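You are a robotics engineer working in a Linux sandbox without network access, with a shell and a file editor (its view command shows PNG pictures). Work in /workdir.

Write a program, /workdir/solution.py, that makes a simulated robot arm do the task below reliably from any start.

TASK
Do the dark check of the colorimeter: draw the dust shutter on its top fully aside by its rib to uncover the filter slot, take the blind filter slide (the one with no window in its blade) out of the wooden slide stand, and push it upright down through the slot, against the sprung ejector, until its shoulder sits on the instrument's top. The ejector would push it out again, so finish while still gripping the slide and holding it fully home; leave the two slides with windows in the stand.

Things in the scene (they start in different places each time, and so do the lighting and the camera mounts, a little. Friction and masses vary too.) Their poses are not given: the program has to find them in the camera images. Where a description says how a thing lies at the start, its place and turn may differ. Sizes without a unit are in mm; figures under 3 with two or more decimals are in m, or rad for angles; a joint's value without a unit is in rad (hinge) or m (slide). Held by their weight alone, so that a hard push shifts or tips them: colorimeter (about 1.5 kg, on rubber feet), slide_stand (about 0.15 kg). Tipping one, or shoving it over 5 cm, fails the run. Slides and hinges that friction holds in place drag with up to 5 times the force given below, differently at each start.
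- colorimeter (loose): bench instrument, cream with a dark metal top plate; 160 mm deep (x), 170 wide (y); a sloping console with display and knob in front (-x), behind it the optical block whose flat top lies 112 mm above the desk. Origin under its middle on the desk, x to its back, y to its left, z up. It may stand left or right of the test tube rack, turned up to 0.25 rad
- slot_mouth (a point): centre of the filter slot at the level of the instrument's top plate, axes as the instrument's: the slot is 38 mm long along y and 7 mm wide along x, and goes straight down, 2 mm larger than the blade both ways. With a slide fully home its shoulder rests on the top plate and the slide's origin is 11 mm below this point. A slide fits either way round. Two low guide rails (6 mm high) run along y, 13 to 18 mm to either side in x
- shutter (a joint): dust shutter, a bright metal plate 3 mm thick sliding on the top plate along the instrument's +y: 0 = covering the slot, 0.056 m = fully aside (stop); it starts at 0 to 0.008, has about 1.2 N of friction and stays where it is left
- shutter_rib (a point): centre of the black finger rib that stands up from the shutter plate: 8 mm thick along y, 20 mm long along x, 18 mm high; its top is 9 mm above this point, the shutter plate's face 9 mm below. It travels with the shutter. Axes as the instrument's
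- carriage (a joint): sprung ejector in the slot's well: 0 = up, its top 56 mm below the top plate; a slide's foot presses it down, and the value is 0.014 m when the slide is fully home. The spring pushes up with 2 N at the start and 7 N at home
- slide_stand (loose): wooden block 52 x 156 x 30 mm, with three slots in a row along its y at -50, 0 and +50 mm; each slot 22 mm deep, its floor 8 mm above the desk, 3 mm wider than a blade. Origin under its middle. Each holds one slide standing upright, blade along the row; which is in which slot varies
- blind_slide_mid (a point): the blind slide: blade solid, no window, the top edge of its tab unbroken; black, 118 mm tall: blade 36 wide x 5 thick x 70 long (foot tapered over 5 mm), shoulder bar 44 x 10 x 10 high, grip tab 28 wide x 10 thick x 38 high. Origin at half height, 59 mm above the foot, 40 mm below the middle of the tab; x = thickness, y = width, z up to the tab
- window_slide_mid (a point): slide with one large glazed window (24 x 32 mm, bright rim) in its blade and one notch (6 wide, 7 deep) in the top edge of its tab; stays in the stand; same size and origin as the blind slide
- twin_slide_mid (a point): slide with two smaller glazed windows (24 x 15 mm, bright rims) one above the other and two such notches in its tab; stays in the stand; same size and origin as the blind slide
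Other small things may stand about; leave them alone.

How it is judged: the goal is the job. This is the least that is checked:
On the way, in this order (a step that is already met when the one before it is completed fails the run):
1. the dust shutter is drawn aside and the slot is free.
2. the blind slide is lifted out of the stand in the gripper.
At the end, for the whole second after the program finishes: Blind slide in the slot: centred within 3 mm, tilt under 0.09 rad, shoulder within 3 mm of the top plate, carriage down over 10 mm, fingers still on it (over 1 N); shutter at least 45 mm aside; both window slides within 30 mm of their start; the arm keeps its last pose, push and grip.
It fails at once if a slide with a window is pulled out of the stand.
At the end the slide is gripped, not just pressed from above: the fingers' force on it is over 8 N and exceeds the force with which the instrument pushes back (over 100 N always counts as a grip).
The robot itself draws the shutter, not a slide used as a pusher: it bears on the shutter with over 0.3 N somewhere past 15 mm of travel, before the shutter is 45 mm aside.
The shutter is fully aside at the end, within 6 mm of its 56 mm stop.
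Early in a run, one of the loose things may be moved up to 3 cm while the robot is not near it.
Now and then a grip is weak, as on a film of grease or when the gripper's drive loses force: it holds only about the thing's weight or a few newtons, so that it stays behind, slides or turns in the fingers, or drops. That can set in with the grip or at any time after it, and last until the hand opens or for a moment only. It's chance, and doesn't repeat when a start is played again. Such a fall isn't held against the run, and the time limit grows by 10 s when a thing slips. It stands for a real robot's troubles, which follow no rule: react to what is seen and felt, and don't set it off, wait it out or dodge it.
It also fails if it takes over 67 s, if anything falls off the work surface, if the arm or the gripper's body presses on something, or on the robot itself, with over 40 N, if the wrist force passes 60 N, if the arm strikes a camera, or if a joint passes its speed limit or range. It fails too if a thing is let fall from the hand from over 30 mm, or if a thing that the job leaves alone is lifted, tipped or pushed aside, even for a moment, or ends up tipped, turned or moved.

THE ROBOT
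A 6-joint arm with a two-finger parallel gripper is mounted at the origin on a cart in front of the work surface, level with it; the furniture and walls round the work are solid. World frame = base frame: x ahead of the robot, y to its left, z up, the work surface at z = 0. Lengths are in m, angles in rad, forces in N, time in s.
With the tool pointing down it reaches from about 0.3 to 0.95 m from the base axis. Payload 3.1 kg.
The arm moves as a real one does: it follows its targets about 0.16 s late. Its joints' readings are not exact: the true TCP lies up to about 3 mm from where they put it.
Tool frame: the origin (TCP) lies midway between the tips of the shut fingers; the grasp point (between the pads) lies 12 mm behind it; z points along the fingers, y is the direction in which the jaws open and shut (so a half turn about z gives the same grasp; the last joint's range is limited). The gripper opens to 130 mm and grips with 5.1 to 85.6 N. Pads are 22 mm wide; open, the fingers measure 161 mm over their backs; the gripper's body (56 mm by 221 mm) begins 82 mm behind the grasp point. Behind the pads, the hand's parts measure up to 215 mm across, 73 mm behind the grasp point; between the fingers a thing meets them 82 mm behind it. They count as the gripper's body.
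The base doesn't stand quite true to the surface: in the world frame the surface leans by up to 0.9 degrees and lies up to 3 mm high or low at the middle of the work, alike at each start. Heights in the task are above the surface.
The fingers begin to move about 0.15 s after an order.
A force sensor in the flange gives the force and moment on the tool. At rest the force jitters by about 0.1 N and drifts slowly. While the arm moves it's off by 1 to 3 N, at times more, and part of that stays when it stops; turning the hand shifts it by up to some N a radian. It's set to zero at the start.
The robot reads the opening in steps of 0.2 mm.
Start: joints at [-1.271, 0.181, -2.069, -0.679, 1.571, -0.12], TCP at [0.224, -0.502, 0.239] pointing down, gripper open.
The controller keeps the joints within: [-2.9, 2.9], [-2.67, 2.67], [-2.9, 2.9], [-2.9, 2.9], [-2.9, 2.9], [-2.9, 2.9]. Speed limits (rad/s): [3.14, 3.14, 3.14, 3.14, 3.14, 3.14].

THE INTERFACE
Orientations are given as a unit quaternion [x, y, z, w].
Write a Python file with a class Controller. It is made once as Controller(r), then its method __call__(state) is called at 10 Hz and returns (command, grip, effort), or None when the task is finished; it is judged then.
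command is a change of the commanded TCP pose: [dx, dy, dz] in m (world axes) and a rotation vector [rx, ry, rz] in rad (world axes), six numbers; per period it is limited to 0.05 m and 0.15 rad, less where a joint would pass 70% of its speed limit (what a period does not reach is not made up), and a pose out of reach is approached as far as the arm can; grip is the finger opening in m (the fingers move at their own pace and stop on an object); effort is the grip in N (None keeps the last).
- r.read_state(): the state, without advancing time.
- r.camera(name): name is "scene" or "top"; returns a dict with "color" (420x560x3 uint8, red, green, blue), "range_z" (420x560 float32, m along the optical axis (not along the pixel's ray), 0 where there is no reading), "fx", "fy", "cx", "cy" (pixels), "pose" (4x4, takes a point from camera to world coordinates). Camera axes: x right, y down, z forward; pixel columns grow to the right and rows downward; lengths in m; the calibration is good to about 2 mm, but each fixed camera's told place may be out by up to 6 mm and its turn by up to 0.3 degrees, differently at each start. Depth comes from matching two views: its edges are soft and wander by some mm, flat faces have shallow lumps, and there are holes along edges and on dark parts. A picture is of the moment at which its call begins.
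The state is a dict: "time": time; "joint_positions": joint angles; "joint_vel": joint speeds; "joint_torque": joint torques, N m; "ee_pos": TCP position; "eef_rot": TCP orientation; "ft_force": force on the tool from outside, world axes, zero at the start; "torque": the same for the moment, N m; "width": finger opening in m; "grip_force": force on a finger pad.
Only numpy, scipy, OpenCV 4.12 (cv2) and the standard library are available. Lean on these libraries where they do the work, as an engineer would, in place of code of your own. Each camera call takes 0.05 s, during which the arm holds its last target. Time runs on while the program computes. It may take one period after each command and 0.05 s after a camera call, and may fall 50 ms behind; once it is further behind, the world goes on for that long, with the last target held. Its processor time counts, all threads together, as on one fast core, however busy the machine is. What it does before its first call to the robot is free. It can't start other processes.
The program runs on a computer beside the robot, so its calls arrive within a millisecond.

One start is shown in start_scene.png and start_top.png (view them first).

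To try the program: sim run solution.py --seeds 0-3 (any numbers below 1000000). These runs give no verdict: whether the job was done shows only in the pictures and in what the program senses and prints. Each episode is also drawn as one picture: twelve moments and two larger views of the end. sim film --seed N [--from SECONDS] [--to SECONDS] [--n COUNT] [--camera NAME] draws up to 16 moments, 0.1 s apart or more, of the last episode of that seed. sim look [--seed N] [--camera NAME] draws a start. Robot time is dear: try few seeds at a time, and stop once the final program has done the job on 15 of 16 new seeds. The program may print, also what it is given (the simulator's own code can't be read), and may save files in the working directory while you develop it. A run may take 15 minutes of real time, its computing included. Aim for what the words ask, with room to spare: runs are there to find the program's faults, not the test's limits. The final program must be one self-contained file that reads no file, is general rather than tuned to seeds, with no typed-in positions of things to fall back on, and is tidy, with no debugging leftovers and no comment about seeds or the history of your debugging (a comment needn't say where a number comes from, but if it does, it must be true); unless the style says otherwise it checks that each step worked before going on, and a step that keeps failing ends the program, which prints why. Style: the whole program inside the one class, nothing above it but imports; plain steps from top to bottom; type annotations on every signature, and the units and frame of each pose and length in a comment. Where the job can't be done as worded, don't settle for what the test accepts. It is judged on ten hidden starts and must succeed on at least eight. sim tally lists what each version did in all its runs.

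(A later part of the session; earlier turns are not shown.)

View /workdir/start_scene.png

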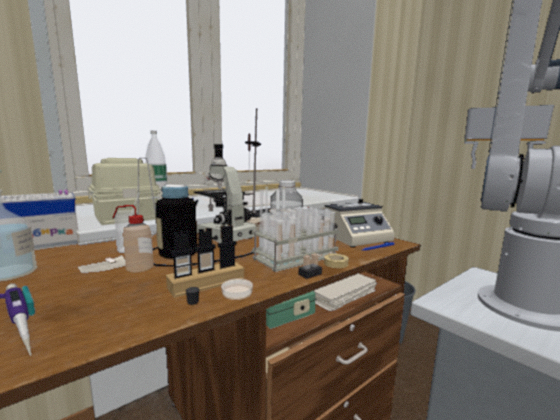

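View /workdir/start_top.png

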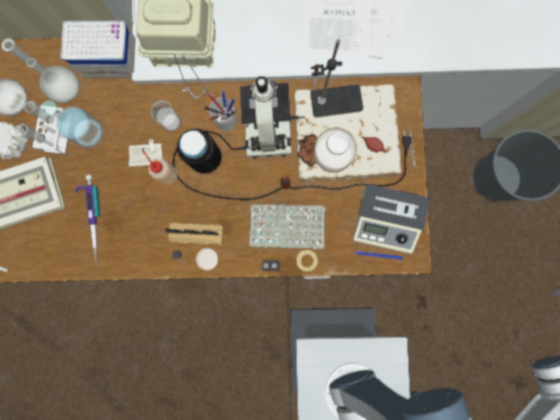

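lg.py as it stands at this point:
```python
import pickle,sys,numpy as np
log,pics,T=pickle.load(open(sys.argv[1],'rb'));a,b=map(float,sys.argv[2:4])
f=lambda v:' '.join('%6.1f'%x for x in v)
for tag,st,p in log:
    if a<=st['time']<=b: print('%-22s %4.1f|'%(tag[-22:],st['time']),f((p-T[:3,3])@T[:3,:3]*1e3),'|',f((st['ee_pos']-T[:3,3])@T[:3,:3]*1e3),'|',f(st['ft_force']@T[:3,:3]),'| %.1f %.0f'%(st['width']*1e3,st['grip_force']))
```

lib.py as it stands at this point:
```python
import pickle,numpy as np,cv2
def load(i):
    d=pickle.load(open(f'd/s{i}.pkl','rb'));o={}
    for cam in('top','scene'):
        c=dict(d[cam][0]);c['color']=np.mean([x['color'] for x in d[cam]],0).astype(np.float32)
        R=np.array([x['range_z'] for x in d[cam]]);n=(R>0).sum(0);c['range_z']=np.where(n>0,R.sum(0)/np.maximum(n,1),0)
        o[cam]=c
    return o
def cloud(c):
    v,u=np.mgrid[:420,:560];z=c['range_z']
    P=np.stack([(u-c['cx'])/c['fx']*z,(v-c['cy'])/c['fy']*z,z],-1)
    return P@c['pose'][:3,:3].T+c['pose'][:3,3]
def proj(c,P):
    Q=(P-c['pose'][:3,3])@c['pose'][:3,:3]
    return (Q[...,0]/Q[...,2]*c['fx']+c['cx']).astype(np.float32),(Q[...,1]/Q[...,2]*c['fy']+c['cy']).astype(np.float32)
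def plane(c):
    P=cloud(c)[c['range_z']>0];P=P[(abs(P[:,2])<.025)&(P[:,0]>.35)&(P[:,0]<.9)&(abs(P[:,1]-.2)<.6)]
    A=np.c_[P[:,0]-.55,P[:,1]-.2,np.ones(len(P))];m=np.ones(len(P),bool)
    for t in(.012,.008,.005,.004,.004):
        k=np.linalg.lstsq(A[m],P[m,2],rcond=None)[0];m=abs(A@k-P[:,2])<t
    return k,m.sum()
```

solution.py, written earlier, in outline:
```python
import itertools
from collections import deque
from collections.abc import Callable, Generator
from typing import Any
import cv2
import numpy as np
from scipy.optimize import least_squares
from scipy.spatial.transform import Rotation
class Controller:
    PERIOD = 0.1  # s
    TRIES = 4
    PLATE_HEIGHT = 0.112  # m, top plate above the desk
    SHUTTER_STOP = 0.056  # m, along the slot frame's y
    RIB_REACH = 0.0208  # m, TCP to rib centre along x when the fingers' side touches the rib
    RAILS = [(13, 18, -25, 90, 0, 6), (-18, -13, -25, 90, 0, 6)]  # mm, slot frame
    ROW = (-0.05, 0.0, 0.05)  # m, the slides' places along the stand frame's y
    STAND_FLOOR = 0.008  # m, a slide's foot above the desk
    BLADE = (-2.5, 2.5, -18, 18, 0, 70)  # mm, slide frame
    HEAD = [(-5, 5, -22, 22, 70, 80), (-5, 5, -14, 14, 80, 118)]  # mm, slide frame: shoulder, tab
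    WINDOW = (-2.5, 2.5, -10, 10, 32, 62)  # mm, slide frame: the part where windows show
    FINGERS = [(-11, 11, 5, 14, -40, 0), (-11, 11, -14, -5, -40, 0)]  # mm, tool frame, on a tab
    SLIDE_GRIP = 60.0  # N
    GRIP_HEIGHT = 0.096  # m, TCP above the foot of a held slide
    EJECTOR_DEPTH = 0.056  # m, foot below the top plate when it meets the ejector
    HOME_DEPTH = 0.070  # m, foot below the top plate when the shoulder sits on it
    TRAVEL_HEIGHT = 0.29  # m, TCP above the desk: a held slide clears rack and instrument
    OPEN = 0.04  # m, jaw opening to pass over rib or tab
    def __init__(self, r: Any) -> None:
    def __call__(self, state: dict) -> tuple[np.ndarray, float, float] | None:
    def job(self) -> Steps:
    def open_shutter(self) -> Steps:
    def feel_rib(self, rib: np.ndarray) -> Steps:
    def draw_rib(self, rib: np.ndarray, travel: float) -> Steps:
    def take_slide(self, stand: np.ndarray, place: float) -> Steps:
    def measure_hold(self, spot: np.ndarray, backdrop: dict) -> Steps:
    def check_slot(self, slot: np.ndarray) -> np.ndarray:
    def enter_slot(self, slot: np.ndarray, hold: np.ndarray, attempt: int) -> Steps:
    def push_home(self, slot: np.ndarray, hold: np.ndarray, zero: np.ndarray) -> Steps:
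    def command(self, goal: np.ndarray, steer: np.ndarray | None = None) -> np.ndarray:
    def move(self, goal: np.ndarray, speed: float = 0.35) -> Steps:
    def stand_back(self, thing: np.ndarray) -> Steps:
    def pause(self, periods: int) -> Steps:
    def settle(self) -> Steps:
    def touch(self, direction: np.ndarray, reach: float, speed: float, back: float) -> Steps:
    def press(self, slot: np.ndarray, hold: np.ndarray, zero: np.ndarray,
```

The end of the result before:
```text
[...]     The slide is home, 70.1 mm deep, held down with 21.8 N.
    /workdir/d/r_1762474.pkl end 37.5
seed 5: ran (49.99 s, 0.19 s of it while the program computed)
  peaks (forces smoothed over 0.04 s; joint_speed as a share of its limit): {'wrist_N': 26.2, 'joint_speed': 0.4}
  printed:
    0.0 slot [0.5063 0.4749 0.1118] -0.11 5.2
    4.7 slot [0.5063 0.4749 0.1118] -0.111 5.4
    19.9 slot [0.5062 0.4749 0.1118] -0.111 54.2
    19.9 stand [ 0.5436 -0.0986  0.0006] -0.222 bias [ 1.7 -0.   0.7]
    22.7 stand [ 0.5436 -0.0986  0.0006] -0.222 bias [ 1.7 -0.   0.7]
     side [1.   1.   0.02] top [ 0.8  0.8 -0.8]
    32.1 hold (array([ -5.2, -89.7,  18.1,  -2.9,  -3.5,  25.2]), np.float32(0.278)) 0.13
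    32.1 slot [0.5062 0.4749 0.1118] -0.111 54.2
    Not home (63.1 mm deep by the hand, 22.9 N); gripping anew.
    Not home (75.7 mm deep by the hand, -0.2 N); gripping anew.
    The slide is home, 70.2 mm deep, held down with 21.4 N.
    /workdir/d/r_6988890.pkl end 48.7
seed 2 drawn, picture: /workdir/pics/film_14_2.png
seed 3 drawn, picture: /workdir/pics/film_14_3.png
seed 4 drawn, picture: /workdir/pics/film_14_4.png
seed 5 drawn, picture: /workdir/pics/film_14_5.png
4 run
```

```bash
cd /workdir; cat > h.py <<'E'
import pickle,sys,time,numpy as np,cv2
from solution import Controller
np.set_printoptions(precision=1,suppress=True,linewidth=200)
class R:
    def read_state(s): return s.st
    def camera(s,n): return s.v
rows=[]
for f in sys.argv[1:]:
    log,pics,T=pickle.load(open(f'd/r_{f}.pkl','rb'));r=R();r.st=log[0][1];c=Controller(r)
    S=[p for p in pics if p[0]=='scene'];sh=[]
    for n,st,v in S: r.v=v;c.state=st;sh.append((c.tool(),c.picture('scene',1)))
    so=c.solve;rd=c.render;last=[]
    def solve(m,g,*a):
        r=so(m,g,*a);print(' guess',g*1e3,r.nfev,r.status);last.clear();m(r.x);return r
    def render(view,pose,l,w,*a):
        o=rd(view,pose,l,w,*a);last.append((view,w,o));return o
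    c.solve=solve;c.render=render
    t=time.process_time();h=c.find_hold(sh[2:7],sh[0][1]);print(f,c.dbg[0]*1e3,c.dbg[1],time.process_time()-t)
    row=[]
    for v,(u,w,a,b),o in last[-5:]:
        g=v['grey'][w:w+b,u:u+a];row.append(cv2.resize(np.dstack([g,g,np.clip(g+o[...,1]*120,0,255)]).astype(np.uint8),(200,330),interpolation=cv2.INTER_NEAREST))
    rows.append(np.hstack(row))
cv2.imwrite('a.png',np.vstack(rows))
E
python3 h.py 2307170 3848149 1762474 6988890; python3 lg.py d/r_6988890.pkl 33.5 49 | awk 'NR%1==0' | cut -c8-
```

View /workdir/a.png

```text
 guess [   2.6 -100.7  -13.5    0.     0.     0. ] 10 0
2307170 [  1.3 -90.   39.2   0.5 -11.9  26.9] 0.31652656 0.4174613300000001
 guess [  0.  -95.5 -11.7   0.    0.    0. ] 6 2
3848149 [ -2.6 -93.5  12.4  -0.6  -3.6  24.8] 0.19869648 0.4360192570000001
 guess [ -0.9 -89.  -31.3   0.    0.    0. ] 9 2
1762474 [  3.1 -88.6  24.1   2.2  -0.9  -5.8] 0.03835501 0.4634550970000002
 guess [  0.9 -93.5  25.8   0.    0.    0. ] 6 2
6988890 [ -5.2 -89.7  18.1  -2.9  -3.5  25.2] 0.27839473 0.39899500399999965
lot/move        33.6|    0.0    6.8  126.3 |    0.5   -4.1  131.3 |    1.8   -5.2   -0.3 | 9.7 60
lot/move        33.7|    0.0    6.8  118.3 |   -0.6    4.6  129.7 |    0.9   -6.1   -0.4 | 9.7 60
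lot/move        33.8|    0.0    6.8  108.9 |   -1.0    7.1  126.8 |    1.4   -8.5   -0.5 | 9.7 60
lot/move        33.9|    0.0    6.8  100.9 |    0.7    8.9  123.0 |    1.1   -7.0    0.6 | 9.7 60
lot/move        34.0|    0.0    6.8   97.6 |    0.6    8.7  114.2 |    1.4   -7.2    0.2 | 9.7 60
ot/settle/pause 34.1|    0.0    6.8   97.6 |    0.3    8.2  105.3 |    1.2   -6.4   -0.8 | 9.7 60
ot/settle/pause 34.2|    0.0    6.8   97.6 |    0.1    8.0   99.9 |    1.3   -6.8   -0.3 | 9.7 60
ot/settle/pause 34.3|    0.0    6.8   97.6 |    0.2    8.1   98.2 |    1.5   -6.5   -0.4 | 9.7 60
lot/settle      34.4|    0.0    6.8   97.6 |    0.1    8.3   97.9 |    1.4   -6.7   -0.3 | 9.7 60
lot/settle      34.5|    0.0    6.8   97.6 |    0.0    8.3   97.7 |    1.5   -6.6   -0.4 | 9.7 60
lot/settle      34.6|    0.0    6.8   97.6 |   -0.1    8.0   97.4 |    1.5   -6.7   -0.6 | 9.7 60
lot/settle      34.7|    0.0    6.8   97.6 |   -0.3    7.7   97.0 |    1.6   -6.6   -0.5 | 9.7 60
lot/press       34.8|    0.0    6.8   96.5 |   -0.4    7.4   96.6 |    1.4   -6.6   -0.7 | 9.7 60
lot/press       34.9|    0.0    6.8   95.4 |   -0.5    7.2   96.4 |    1.2   -6.7   -0.1 | 9.7 60
lot/press       35.0|    0.0    6.8   94.3 |   -0.6    7.1   96.1 |    1.6   -6.4   -0.6 | 9.7 60
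lot/press       35.1|    0.0    6.8   93.2 |   -0.5    7.0   95.9 |    1.1   -6.4   -0.7 | 9.7 60
lot/press       35.2|    0.0    6.8   92.1 |   -0.1    6.8   95.7 |    1.5   -6.5   -0.7 | 9.7 60
lot/press       35.3|    0.0    6.8   91.0 |    0.2    6.6   95.5 |    1.0   -6.9    0.2 | 9.7 60
lot/press       35.4|    0.0    6.8   89.9 |    0.2    6.5   94.2 |   -0.2   -6.5    0.6 | 9.7 60
lot/press       35.5|    0.0    6.8   88.8 |    0.1    6.4   92.4 |   -0.9   -8.2    2.2 | 9.7 60
lot/press       35.6|    0.0    6.8   87.7 |   -0.0    6.2   90.4 |   -1.9   -8.6    0.7 | 9.7 60
lot/press       35.7|    0.0    6.8   86.6 |   -0.0    6.1   88.3 |   -1.7   -8.3    0.9 | 9.7 60
lot/press       35.8|    0.0    6.8   85.5 |   -0.0    6.1   87.0 |   -1.6   -8.6    0.7 | 9.7 60
lot/press       35.9|    0.0    6.8   84.4 |   -0.1    6.0   85.8 |   -1.9   -8.4    1.1 | 9.7 60
lot/press       36.0|    0.0    6.8   83.3 |   -0.1    5.9   84.7 |   -1.8   -8.8    0.8 | 9.7 60
lot/press       36.1|    0.0    6.8   82.2 |   -0.2    5.9   83.5 |   -1.4   -8.4    1.0 | 9.7 60
lot/press       36.2|    0.0    6.8   81.1 |   -0.2    5.8   82.3 |   -1.1   -8.4    0.6 | 9.7 60
lot/press       36.3|    0.0    6.8   80.0 |   -0.3    5.7   81.2 |   -1.1   -8.0    0.7 | 9.7 60
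me/press        36.4|    0.0    6.8   76.5 |   -0.4    5.6   80.0 |   -0.3   -7.9    0.9 | 9.7 60
me/press        36.5|    0.0    6.8   73.0 |   -0.4    5.6   78.7 |   -0.5   -7.7    1.0 | 9.7 60
me/press        36.6|    0.0    6.8   69.5 |   -0.4    5.5   76.2 |   -0.4   -8.2    1.1 | 9.7 60
me/press        36.7|    0.0    6.8   66.0 |   -0.5    5.4   72.8 |    0.3   -7.9   -0.2 | 9.7 60
me/press        36.8|    0.0    6.8   62.5 |   -0.5    5.3   69.3 |    0.4   -7.8    0.1 | 9.7 60
me/press        36.9|    0.0    6.8   59.0 |   -0.5    5.2   65.7 |    0.5   -7.6   -0.4 | 9.7 60
me/press        37.0|    0.0    6.8   55.5 |   -0.5    5.1   62.2 |    1.1   -6.9   -0.6 | 9.7 60
me/press        37.1|    0.0    6.8   52.0 |   -0.5    5.0   58.7 |    1.4   -6.8   -0.9 | 9.7 60
me/press        37.2|    0.0    6.8   48.5 |   -0.5    5.0   55.1 |    1.2   -7.0   -0.0 | 9.7 60
me/press        37.3|    0.0    6.8   45.0 |   -0.5    4.9   51.6 |    0.8   -6.9    0.1 | 9.7 60
me/press        37.4|    0.0    6.8   41.5 |   -0.5    4.8   48.1 |    1.3   -7.4   -0.3 | 9.7 60
me/press        37.5|    0.0    6.8   38.0 |   -0.4    4.7   44.6 |    1.8   -7.4   -0.2 | 9.7 60
me/press        37.6|    0.0    6.8   34.5 |   -0.5    4.7   41.0 |    1.1   -7.9   -0.4 | 9.7 60
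me/press        37.7|    0.0    6.8   31.0 |   -0.1    4.7   38.1 |   -1.1   -9.5    4.0 | 9.7 60
me/press        37.8|    0.0    6.8   30.0 |   -0.1    4.6   34.8 |   -1.6  -10.2    5.2 | 9.7 60
me/press        37.9|    0.0    6.8   29.0 |   -0.0    4.5   31.5 |   -1.2  -10.2    6.1 | 9.7 60
me/press        38.0|    0.0    6.8   28.0 |   -0.0    4.5   29.5 |   -1.0  -10.0    7.3 | 9.7 60
me/press        38.1|    0.0    6.8   27.0 |   -0.0    4.4   28.3 |   -1.1   -9.9    7.0 | 9.7 60
me/press        38.2|    0.0    6.8   26.0 |   -0.0    4.4   27.2 |   -0.9  -10.0    7.5 | 9.7 60
me              38.3|    0.0    6.8   26.0 |    0.1    4.4   26.9 |   -3.6  -13.1   13.9 | 9.7 60
me              38.4|    0.0    6.8   26.0 |    0.2    4.5   26.8 |   -5.4  -15.1   18.0 | 9.7 60
me              38.5|    0.0    6.8   26.0 |    0.2    4.5   26.7 |   -5.5  -15.5   20.1 | 9.7 60
me              38.6|    0.0    6.8   26.0 |    0.2    4.4   26.7 |   -4.7  -14.7   20.3 | 9.7 60
me              38.7|    0.0    6.8   26.0 |    0.2    4.4   26.6 |   -5.1  -14.8   22.1 | 9.7 60
me              38.8|    0.0    6.8   26.0 |    0.2    4.4   26.6 |   -5.1  -14.6   23.5 | 9.7 60
me              38.9|    0.0    6.8   26.0 |    0.2    4.4   26.6 |   -4.8  -14.7   24.2 | 9.7 60
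me              39.0|    0.0    6.8   26.0 |    0.2    4.3   26.6 |   -4.2  -13.9   23.7 | 9.7 60
me/move         39.1|    0.0    6.8   27.0 |    0.1    4.3   26.6 |   -3.1  -12.6   22.3 | 9.7 60
me/move         39.2|    0.0    6.8   29.6 |    0.1    4.3   26.6 |   -3.2  -12.9   21.5 | 9.7 60
me/move         39.3|    0.0    6.8   33.0 |    0.2    4.4   26.8 |   -3.3  -12.9   11.8 | 9.7 60
me/move         39.4|    0.0    6.8   36.4 |    0.2    4.5   27.0 |   -1.5  -10.8    5.5 | 9.7 60
me/move         39.5|    0.0    6.8   39.0 |    0.2    4.6   27.7 |   -0.7   -9.4    3.4 | 9.7 60
me/move         39.6|    0.0    6.8   40.0 |    0.3    4.8   30.8 |   -0.3   -9.6    3.2 | 9.7 60
me/pause        39.7|    0.0    6.8   40.0 |    0.3    4.9   34.1 |   -1.5  -10.0    2.1 | 9.7 60
me/pause        39.8|    0.0    6.8   40.0 |    0.3    5.0   36.3 |   -2.1  -11.0    1.1 | 9.7 60
open_jaws/pause 39.9|    0.0    6.8   40.0 |    0.3    5.0   37.0 |   -1.5  -10.6    0.5 | 9.7 60
open_jaws/pause 40.0|    0.0    6.8   40.0 |    0.3    5.0   37.2 |   -1.3  -10.9    0.7 | 9.7 60
open_jaws/pause 40.1|    0.0    6.8   40.0 |    0.5    6.0   38.1 |    1.7   -7.4   -0.1 | 16.3 0
me/move         40.2|    0.0    3.4   40.0 |   -0.2    7.4   38.9 |    1.5   -6.3    0.2 | 35.9 0
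me/move         40.3|    0.0   -0.0   40.0 |   -1.2    8.3   39.3 |    1.1   -7.2   -0.6 | 39.6 0
me/settle/pause 40.4|    0.0   -0.0   40.0 |   -0.4    7.2   40.8 |    0.9   -7.1    0.8 | 40.0 0
me/settle/pause 40.5|    0.0   -0.0   40.0 |   -0.4    3.5   40.2 |    1.3   -7.3   -0.1 | 40.0 0
me/settle/pause 40.6|    0.0   -0.0   40.0 |    0.4    0.9   39.8 |    1.3   -6.9    0.3 | 40.0 0
me/settle       40.7|    0.0   -0.0   40.0 |    1.2   -0.4   39.6 |    1.8   -6.6    0.1 | 40.0 0
me/settle       40.8|    0.0   -0.0   40.0 |    0.9   -0.4   39.5 |    1.3   -6.8    0.3 | 40.0 0
me/settle       40.9|    0.0   -0.0   40.0 |    0.0    0.2   39.5 |    1.1   -7.1    0.9 | 40.0 0
me/settle       41.0|    0.0   -0.0   40.0 |   -0.4    0.4   39.5 |    1.4   -7.0    0.2 | 40.0 0
lose_jaws/pause 41.1|    0.0   -0.0   40.0 |   -0.4    0.3   39.7 |    0.8   -6.8    0.5 | 40.0 0
lose_jaws/pause 41.2|    0.0   -0.0   40.0 |   -0.3    0.1   39.8 |    1.6   -6.9    0.3 | 40.0 0
lose_jaws/pause 41.3|    0.0   -0.0   40.0 |   -0.2   -0.0   39.8 |    1.6   -6.8    0.3 | 33.6 0
lose_jaws/pause 41.4|    0.0   -0.0   40.0 |   -0.1   -0.1   39.8 |    0.7   -7.3    1.3 | 9.7 60
lose_jaws/pause 41.5|    0.0   -0.0   40.0 |   -0.1   -0.1   39.8 |    1.2   -6.5    0.4 | 9.7 60
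me/press        41.6|    0.0   -0.0   39.0 |   -0.1   -0.1   39.8 |    1.4   -7.0    0.4 | 9.9 19
me/press        41.7|    0.0   -0.0   38.0 |   -0.1   -0.1   39.8 |    1.6   -6.7    0.2 | 9.9 2
me/press        41.8|    0.0   -0.0   37.0 |    0.0   -0.2   39.8 |    1.2   -6.5    0.5 | 9.9 2
me/press        41.9|    0.0   -0.0   36.0 |    0.2   -0.2   39.8 |    1.2   -6.7    0.4 | 9.9 2
me/press        42.0|    0.0   -0.0   35.0 |    0.3   -0.2   39.2 |    0.6   -6.9    0.8 | 10.1 2
me/press        42.1|    0.0   -0.0   34.0 |    0.3   -0.4   37.6 |    0.7   -6.9    0.2 | 9.9 2
me/press        42.2|    0.0   -0.0   33.0 |    0.3   -0.4   36.1 |    0.7   -7.0    0.6 | 9.9 2
me/press        42.3|    0.0   -0.0   32.0 |    0.3   -0.5   34.7 |    0.5   -6.8    0.1 | 9.9 2
me/press        42.4|    0.0   -0.0   31.0 |    0.3   -0.5   33.5 |    1.3   -6.8    0.1 | 9.9 2
me/press        42.5|    0.0   -0.0   30.0 |    0.3   -0.5   32.4 |    0.8   -7.0   -0.1 | 9.9 2
me/press        42.6|    0.0   -0.0   29.0 |    0.3   -0.5   31.4 |    0.7   -6.6    0.3 | 9.9 2
me/press        42.7|    0.0   -0.0   28.0 |    0.3   -0.5   30.3 |    0.9   -6.4    0.4 | 9.9 2
me/press        42.8|    0.0   -0.0   27.0 |    0.3   -0.5   29.3 |    0.8   -6.8    0.6 | 9.9 2
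me/press        42.9|    0.0   -0.0   26.0 |    0.3   -0.4   28.4 |    1.5   -6.6    0.1 | 9.9 2
me/press        43.0|    0.0   -0.0   25.0 |    0.2   -0.4   27.4 |    1.6   -6.4    0.2 | 9.9 2
me/press        43.1|    0.0   -0.0   24.0 |    0.2   -0.4   26.3 |    1.1   -6.5    0.1 | 9.9 2
me/press        43.2|    0.0   -0.0   23.0 |    0.2   -0.4   25.3 |    1.4   -6.4    0.1 | 9.9 2
me/press        43.3|    0.0   -0.0   22.0 |    0.2   -0.4   24.3 |    1.4   -7.0    0.4 | 9.9 2
me/press        43.4|    0.0   -0.0   21.0 |    0.2   -0.5   23.3 |    1.3   -6.8    0.1 | 9.9 2
me/press        43.5|    0.0   -0.0   20.0 |    0.2   -0.5   22.3 |    1.3   -6.5    0.4 | 9.9 2
me/press        43.6|    0.0   -0.0   19.0 |    0.2   -0.5   21.3 |    1.2   -6.9    0.2 | 9.9 2
me/move         43.7|    0.0   -0.0   20.0 |    0.2   -0.5   20.3 |    1.6   -7.3    0.4 | 9.9 2
me/move         43.8|    0.0   -0.0   22.6 |    0.2   -0.5   19.4 |    1.4   -6.7    0.4 | 9.9 2
me/move         43.9|    0.0   -0.0   26.0 |    0.2   -0.6   19.3 |    1.1   -6.8    0.2 | 9.9 2
me/move         44.0|    0.0   -0.0   29.4 |   -0.1   -0.9   19.4 |    1.6   -6.8   -0.4 | 9.9 2
me/move         44.1|    0.0   -0.0   32.0 |   -0.9   -1.6   21.1 |    1.4   -7.3   -0.7 | 9.9 2
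me/move         44.2|    0.0   -0.0   33.0 |   -0.8   -0.8   25.4 |    0.9   -7.5    0.3 | 9.9 2
me/pause        44.3|    0.0   -0.0   33.0 |   -0.8   -0.1   29.3 |    1.7   -7.2    0.1 | 9.9 2
me/pause        44.4|    0.0   -0.0   33.0 |   -0.6    0.0   31.5 |    1.0   -7.0   -0.3 | 9.9 2
open_jaws/pause 44.5|    0.0   -0.0   33.0 |   -0.4   -0.1   32.3 |    1.2   -6.8   -0.0 | 9.9 2
open_jaws/pause 44.6|    0.0   -0.0   33.0 |   -0.2   -0.2   32.5 |    1.1   -6.9   -0.2 | 9.9 2
open_jaws/pause 44.7|    0.0   -0.0   33.0 |   -0.1   -0.2   32.7 |    1.5   -6.9   -0.1 | 16.5 0
me/move         44.8|    0.0   -0.0   36.5 |    0.0   -0.2   32.8 |    1.2   -6.8   -0.2 | 36.1 0
me/move         44.9|    0.0   -0.0   40.0 |   -0.1   -0.3   33.0 |    1.2   -7.1   -0.4 | 39.6 0
me/settle/pause 45.0|    0.0   -0.0   40.0 |   -0.1   -0.4   35.0 |    0.9   -6.4   -0.5 | 40.0 0
me/settle/pause 45.1|    0.0   -0.0   40.0 |    0.1   -0.1   38.2 |    1.0   -6.1    0.3 | 40.0 0
me/settle/pause 45.2|    0.0   -0.0   40.0 |    0.2   -0.1   39.6 |    0.8   -6.8    0.3 | 40.0 0
me/settle       45.3|    0.0   -0.0   40.0 |    0.0   -0.3   39.8 |    1.4   -6.5   -0.3 | 40.0 0
me/settle       45.4|    0.0   -0.0   40.0 |    0.0   -0.3   39.8 |    1.0   -6.4    0.2 | 40.0 0
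me/settle       45.5|    0.0   -0.0   40.0 |    0.1   -0.3   39.8 |    1.6   -6.6   -0.1 | 40.0 0
me/settle       45.6|    0.0   -0.0   40.0 |    0.0   -0.2   39.9 |    1.2   -6.5   -0.1 | 40.0 0
lose_jaws/pause 45.7|    0.0   -0.0   40.0 |    0.0   -0.1   40.0 |    1.3   -6.8   -0.4 | 40.0 0
lose_jaws/pause 45.8|    0.0   -0.0   40.0 |   -0.0    0.0   40.0 |    1.2   -6.8   -0.3 | 40.0 0
lose_jaws/pause 45.9|    0.0   -0.0   40.0 |   -0.0    0.0   40.1 |    1.4   -6.7    0.1 | 33.6 0
lose_jaws/pause 46.0|    0.0   -0.0   40.0 |   -0.0    0.0   40.1 |    0.9   -6.5   -0.2 | 9.7 60
lose_jaws/pause 46.1|    0.0   -0.0   40.0 |    0.0    0.0   40.1 |    1.5   -6.7   -0.1 | 9.7 60
me/press        46.2|    0.0   -0.0   39.0 |    0.0    0.0   40.1 |    1.2   -6.7   -0.1 | 9.7 60
me/press        46.3|    0.0   -0.0   38.0 |    0.0    0.0   40.1 |    1.2   -6.9   -0.0 | 9.7 60
me/press        46.4|    0.0   -0.0   37.0 |    0.0    0.0   40.1 |    1.5   -6.7    0.0 | 9.7 60
me/press        46.5|    0.0   -0.0   36.0 |    0.1    0.1   40.1 |    0.8   -6.9   -1.0 | 9.7 60
me/press        46.6|    0.0   -0.0   35.0 |    0.5    0.7   40.0 |    0.0   -7.5    1.4 | 9.7 60
me/press        46.7|    0.0   -0.0   34.0 |    0.5    1.0   39.0 |   -1.1   -7.8    2.6 | 9.7 60
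me/press        46.8|    0.0   -0.0   33.0 |    0.5    0.9   37.4 |   -0.3   -6.9    2.7 | 9.7 60
me/press        46.9|    0.0   -0.0   32.0 |    0.4    0.9   36.0 |    0.6   -6.3    2.7 | 9.7 60
me/press        47.0|    0.0   -0.0   31.0 |    0.4    0.8   34.7 |    1.1   -6.2    3.3 | 9.7 60
me/press        47.1|    0.0   -0.0   30.0 |    0.3    0.6   33.4 |    1.6   -6.1    3.7 | 9.7 60
me/press        47.2|    0.0   -0.0   29.0 |    0.3    0.5   32.2 |    1.6   -5.8    3.7 | 9.7 60
me/press        47.3|    0.0   -0.0   28.0 |    0.2    0.4   31.1 |    1.6   -5.4    4.2 | 9.7 60
me/press        47.4|    0.0   -0.0   27.0 |    0.1    0.3   30.0 |    1.9   -4.8    4.4 | 9.7 60
me/press        47.5|    0.0   -0.0   26.0 |    0.1    0.3   29.0 |    1.9   -5.1    5.9 | 9.7 60
me/press        47.6|    0.0   -0.0   25.0 |    0.1    0.3   28.0 |    1.8   -5.4    5.4 | 9.7 60
me/press        47.7|    0.0   -0.0   24.0 |    0.1    0.3   27.0 |    1.5   -5.5    6.1 | 9.7 60
me/press        47.8|    0.0   -0.0   23.0 |    0.2    0.3   26.1 |    1.6   -6.1    6.5 | 9.7 60
me              47.9|    0.0   -0.0   23.0 |    0.4    0.5   25.9 |   -1.1   -8.4   12.8 | 9.7 60
me              48.0|    0.0   -0.0   23.0 |    0.6    0.7   25.8 |   -3.1  -10.7   17.1 | 9.7 60
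me              48.1|    0.0   -0.0   23.0 |    0.6    0.7   25.8 |   -3.4  -11.2   18.1 | 9.7 60
me              48.2|    0.0   -0.0   23.0 |    0.6    0.7   25.8 |   -3.8  -11.5   19.0 | 9.7 60
me              48.3|    0.0   -0.0   23.0 |    0.6    0.7   25.8 |   -3.7  -11.2   19.9 | 9.7 60
me              48.4|    0.0   -0.0   23.0 |    0.6    0.7   25.8 |   -3.5  -11.2   20.5 | 9.7 60
me              48.5|    0.0   -0.0   23.0 |    0.6    0.7   25.8 |   -3.4  -11.4   20.8 | 9.7 60
me              48.6|    0.0   -0.0   23.0 |    0.6    0.7   25.8 |   -3.3  -11.3   21.2 | 9.7 60
                48.7|    0.0   -0.0   23.0 |    0.6    0.7   25.8 |   -3.1  -11.1   21.2 | 9.7 60
```

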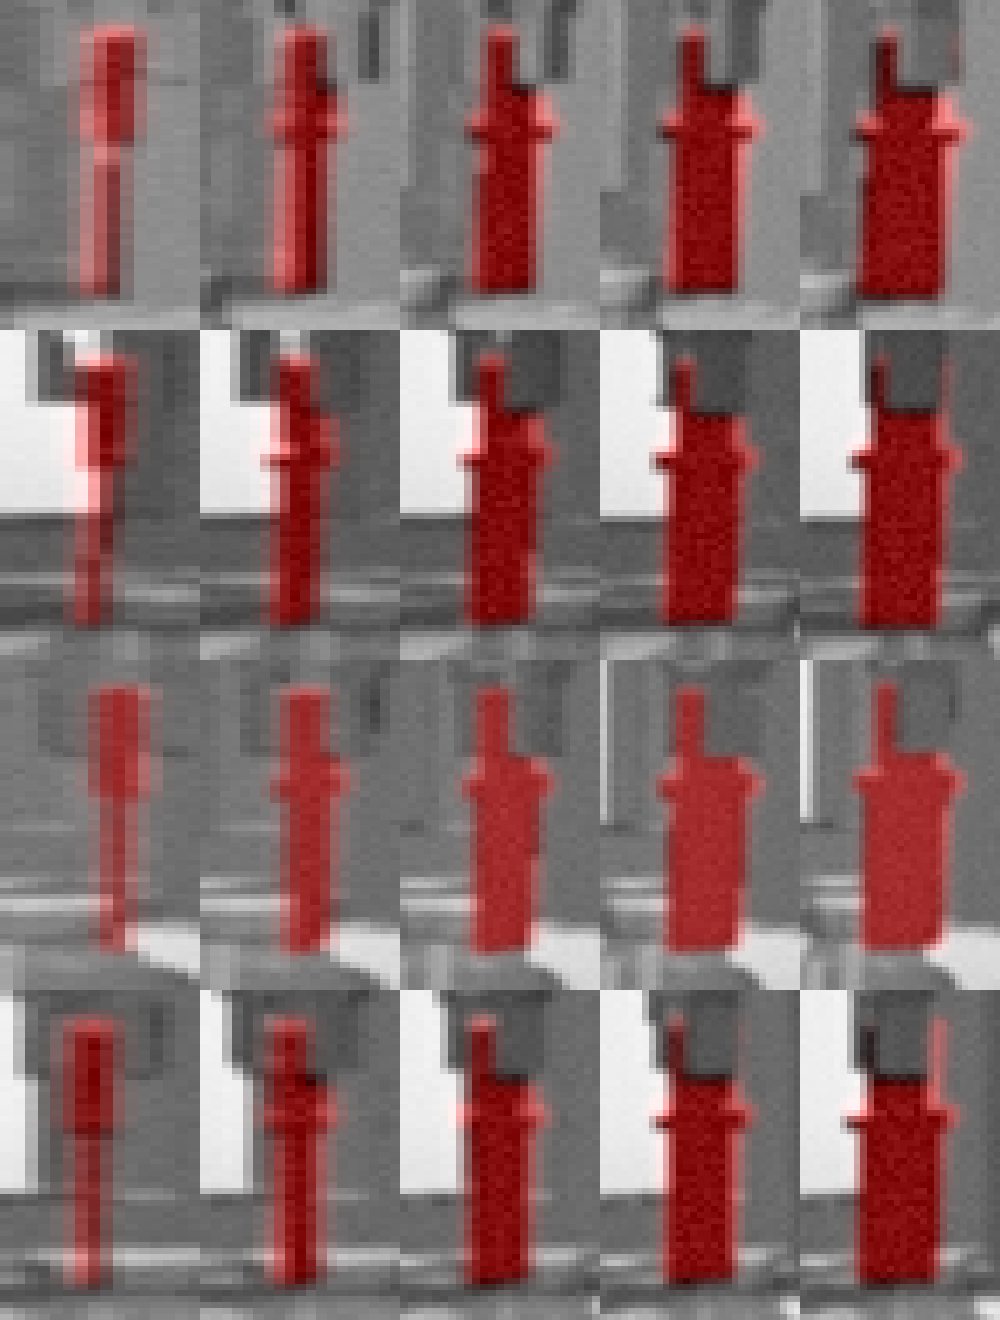

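```bash
cd /workdir; cat > h2.py <<'E'
import pickle,sys,numpy as np,cv2
from lib import proj
np.set_printoptions(linewidth=200)
for f in sys.argv[1:]:
    log,pics,T=pickle.load(open(f'd/r_{f}.pkl','rb'));S=[p for p in pics if p[0]=='scene']
    for k in(2,6):
        n,st,v=S[k];u,w=map(int,proj(v,st['ee_pos']));g=cv2.cvtColor(v['color'],cv2.COLOR_RGB2GRAY);b=cv2.cvtColor(S[0][2]['color'],cv2.COLOR_RGB2GRAY)
        print(f,k,st['joint_vel'].round(2));print(g[[w-5,w+16,w+20,w+24,w+28],u-12:u+13]);print('',b[w+28,u-12:u+13])
E
python3 h2.py 2307170 3848149 1762474
```

```text
2307170 2 [ 0.    0.   -0.02 -0.01  0.01 -0.03]
[[134 114 113 110 112 108 107 114 131 139 138 138 130 122 113 122 136 136 138 135 141 139 142 145 140]
 [127 114 112 114 122 125 120 111 109 118 125 134 120  90 117 142 143 141 142 138 143 143 144 141 143]
 [125 114 111 114 122 123 118 115 114 113 126 130  91  59 111 140 143 140 140 143 140 143 144 140 139]
 [111 116 111 107 126 122 117 114 111 116 118 128  90  60 115 140 144 139 140 140 143 138 140 141 137]
 [108 108 109 107 119 114 112 110 112 109 120 128  88  57 109 142 141 144 142 140 143 144 138 140 142]]
 [107 109 109 109 114 115 110 108 105 111 118 133 141 142 140 141 138 140 139 144 144 141 144 146 139]
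2307170 6 [-0.   -0.   -0.01 -0.01  0.    0.83]
[[135 118 109 113 116 113 111 109 112 109 105 116 121 117 101 107 105 102 100  98 125 140 145 143 146]
 [128 109 114 112 126 123  84  34  12  15   2  15  22  13  10   9   0  64 122 143 141 142 144 142 144]
 [123 110 110 113 115  85  31   6  10   4  14   4   8  21  21   0  11  52 118 141 142 142 145 145 146]
 [112 114 109 114 121  89  38   0  20  15  21  20  21   8  20   3  13  56 117 142 142 142 139 139 144]
 [109 108 110 111 115  83  36   7  14  13   4  14  14  15  16   2   3  51 116 143 140 141 139 144 143]]
 [107 109 109 109 114 115 110 108 105 111 118 133 141 142 140 141 138 140 139 144 144 141 144 146 139]
3848149 2 [-0.    0.01  0.01  0.   -0.   -0.01]
[[237 239 239 240 242 240 188 106  83  81  58  27  18  35  64  86  85  78  80  88  95  95  95  95  88]
 [228 228 228 228 227 229 228 227 229 232 231 163  68  63  86  85  86  86  92  98  94  95  92  95  92]
 [ 74  77  75  77  86  83  74  73  70  77  83  56  29  60  89  95  86  94  95  99 104 110 110  97  89]
 [ 94  91  96  94  94  92  95  90  95  95  86  61  42  76  90  93  90  88  91  93  94  88  94  90  91]
 [ 91  90  95  92  97  91  93  98  99  98  65  40  76 101 106 103 103  99 111 115 112 111 110 102 104]]
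 [ 96  97  92  96  96  96  93 100  97 101 104 101 102  98 104 102 104 100 109 114 114 113 113 106 105]
3848149 6 [ 0.   -0.   -0.01 -0.01  0.    0.83]
[[239 239 238 239 242 241 181  83  17  29  55  73  75  75  78  74  79  76  73  82  97  95  92  94  95]
 [227 229 229 230 232 229 163  70  10  12  14  14  20   5  16  16  21   1  39  83  92  94  98  93  97]
 [ 78  81  78  81  79  76  54  17   1  19  23  21  18  19  18  10  12   3  39  80 101 109 111 110 103]
 [ 96  91  92  93  97  96  62  27  15   1   7  13   8  13   3  13   2   1  35  71  97  92  88  93  94]
 [ 93  95  93  92  94  93  65  20   2  14   1  12   9  19  15   6   5  38  86 107 111 119 115 111 103]]
 [ 94  96  97  92  96  96  96  93 100  97 101 104 101 102  98 104 102 104 100 109 114 114 113 113 106]
1762474 2 [-0.    0.   -0.01 -0.01  0.07 -0.02]
[[118 114 106 110 121 122 118 105 105 110 108  89  61  41  51  87 105 107 105 114 112 110 112 104 117]
 [118 118 115 119 116 117 116 119 116 119 116 113  87  61  97 124 114 109 113 109 107 108 108 108 112]
 [117 115 117 115 117 110 120 116 114 112 115 111  84  60  94 115 112 110 108 108 111 107 108 114 107]
 [186 184 183 176 165 147 138 122 116 112 113 114  80  63 104 120 114 110 106 109 111 110 109 108 109]
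 [170 178 174 179 183 195 194 189 185 180 172 163 117  71  81  94  96 103 109 107 110 106 114 107 107]]
 [169 179 178 179 185 195 191 191 185 177 173 164 150 116  96  95 102 103 111 111 107 107 109 109 111]
1762474 6 [-0.   -0.   -0.   -0.01  0.    0.83]
[[114 109 108 113 122 125 121  91  51  50  63  81  95  99  96 104  97 101  94  79  98 105 111 111 110]
 [112 119 118 121 115  83  50  49  46  44  45  42  49  40  40  47  40  52  92 109 115 109 108 112 109]
 [119 119 117 123 114  83  48  42  46  52  48  43  45  39  46  46  40  54  95 112 111 111 113 113 107]
 [183 187 182 179 161 111  48  45  46  45  46  51  40  45  46  40  39  51  95 114 112 108 110 107 111]
 [169 172 178 185 180 127  63  38  48  45  39  49  36  40  45  42  43  49  90 114 114 114 107 112 108]]
 [169 179 178 179 185 195 191 191 185 177 173 164 150 116  96  95 102 103 111 111 107 107 109 109 111]
```

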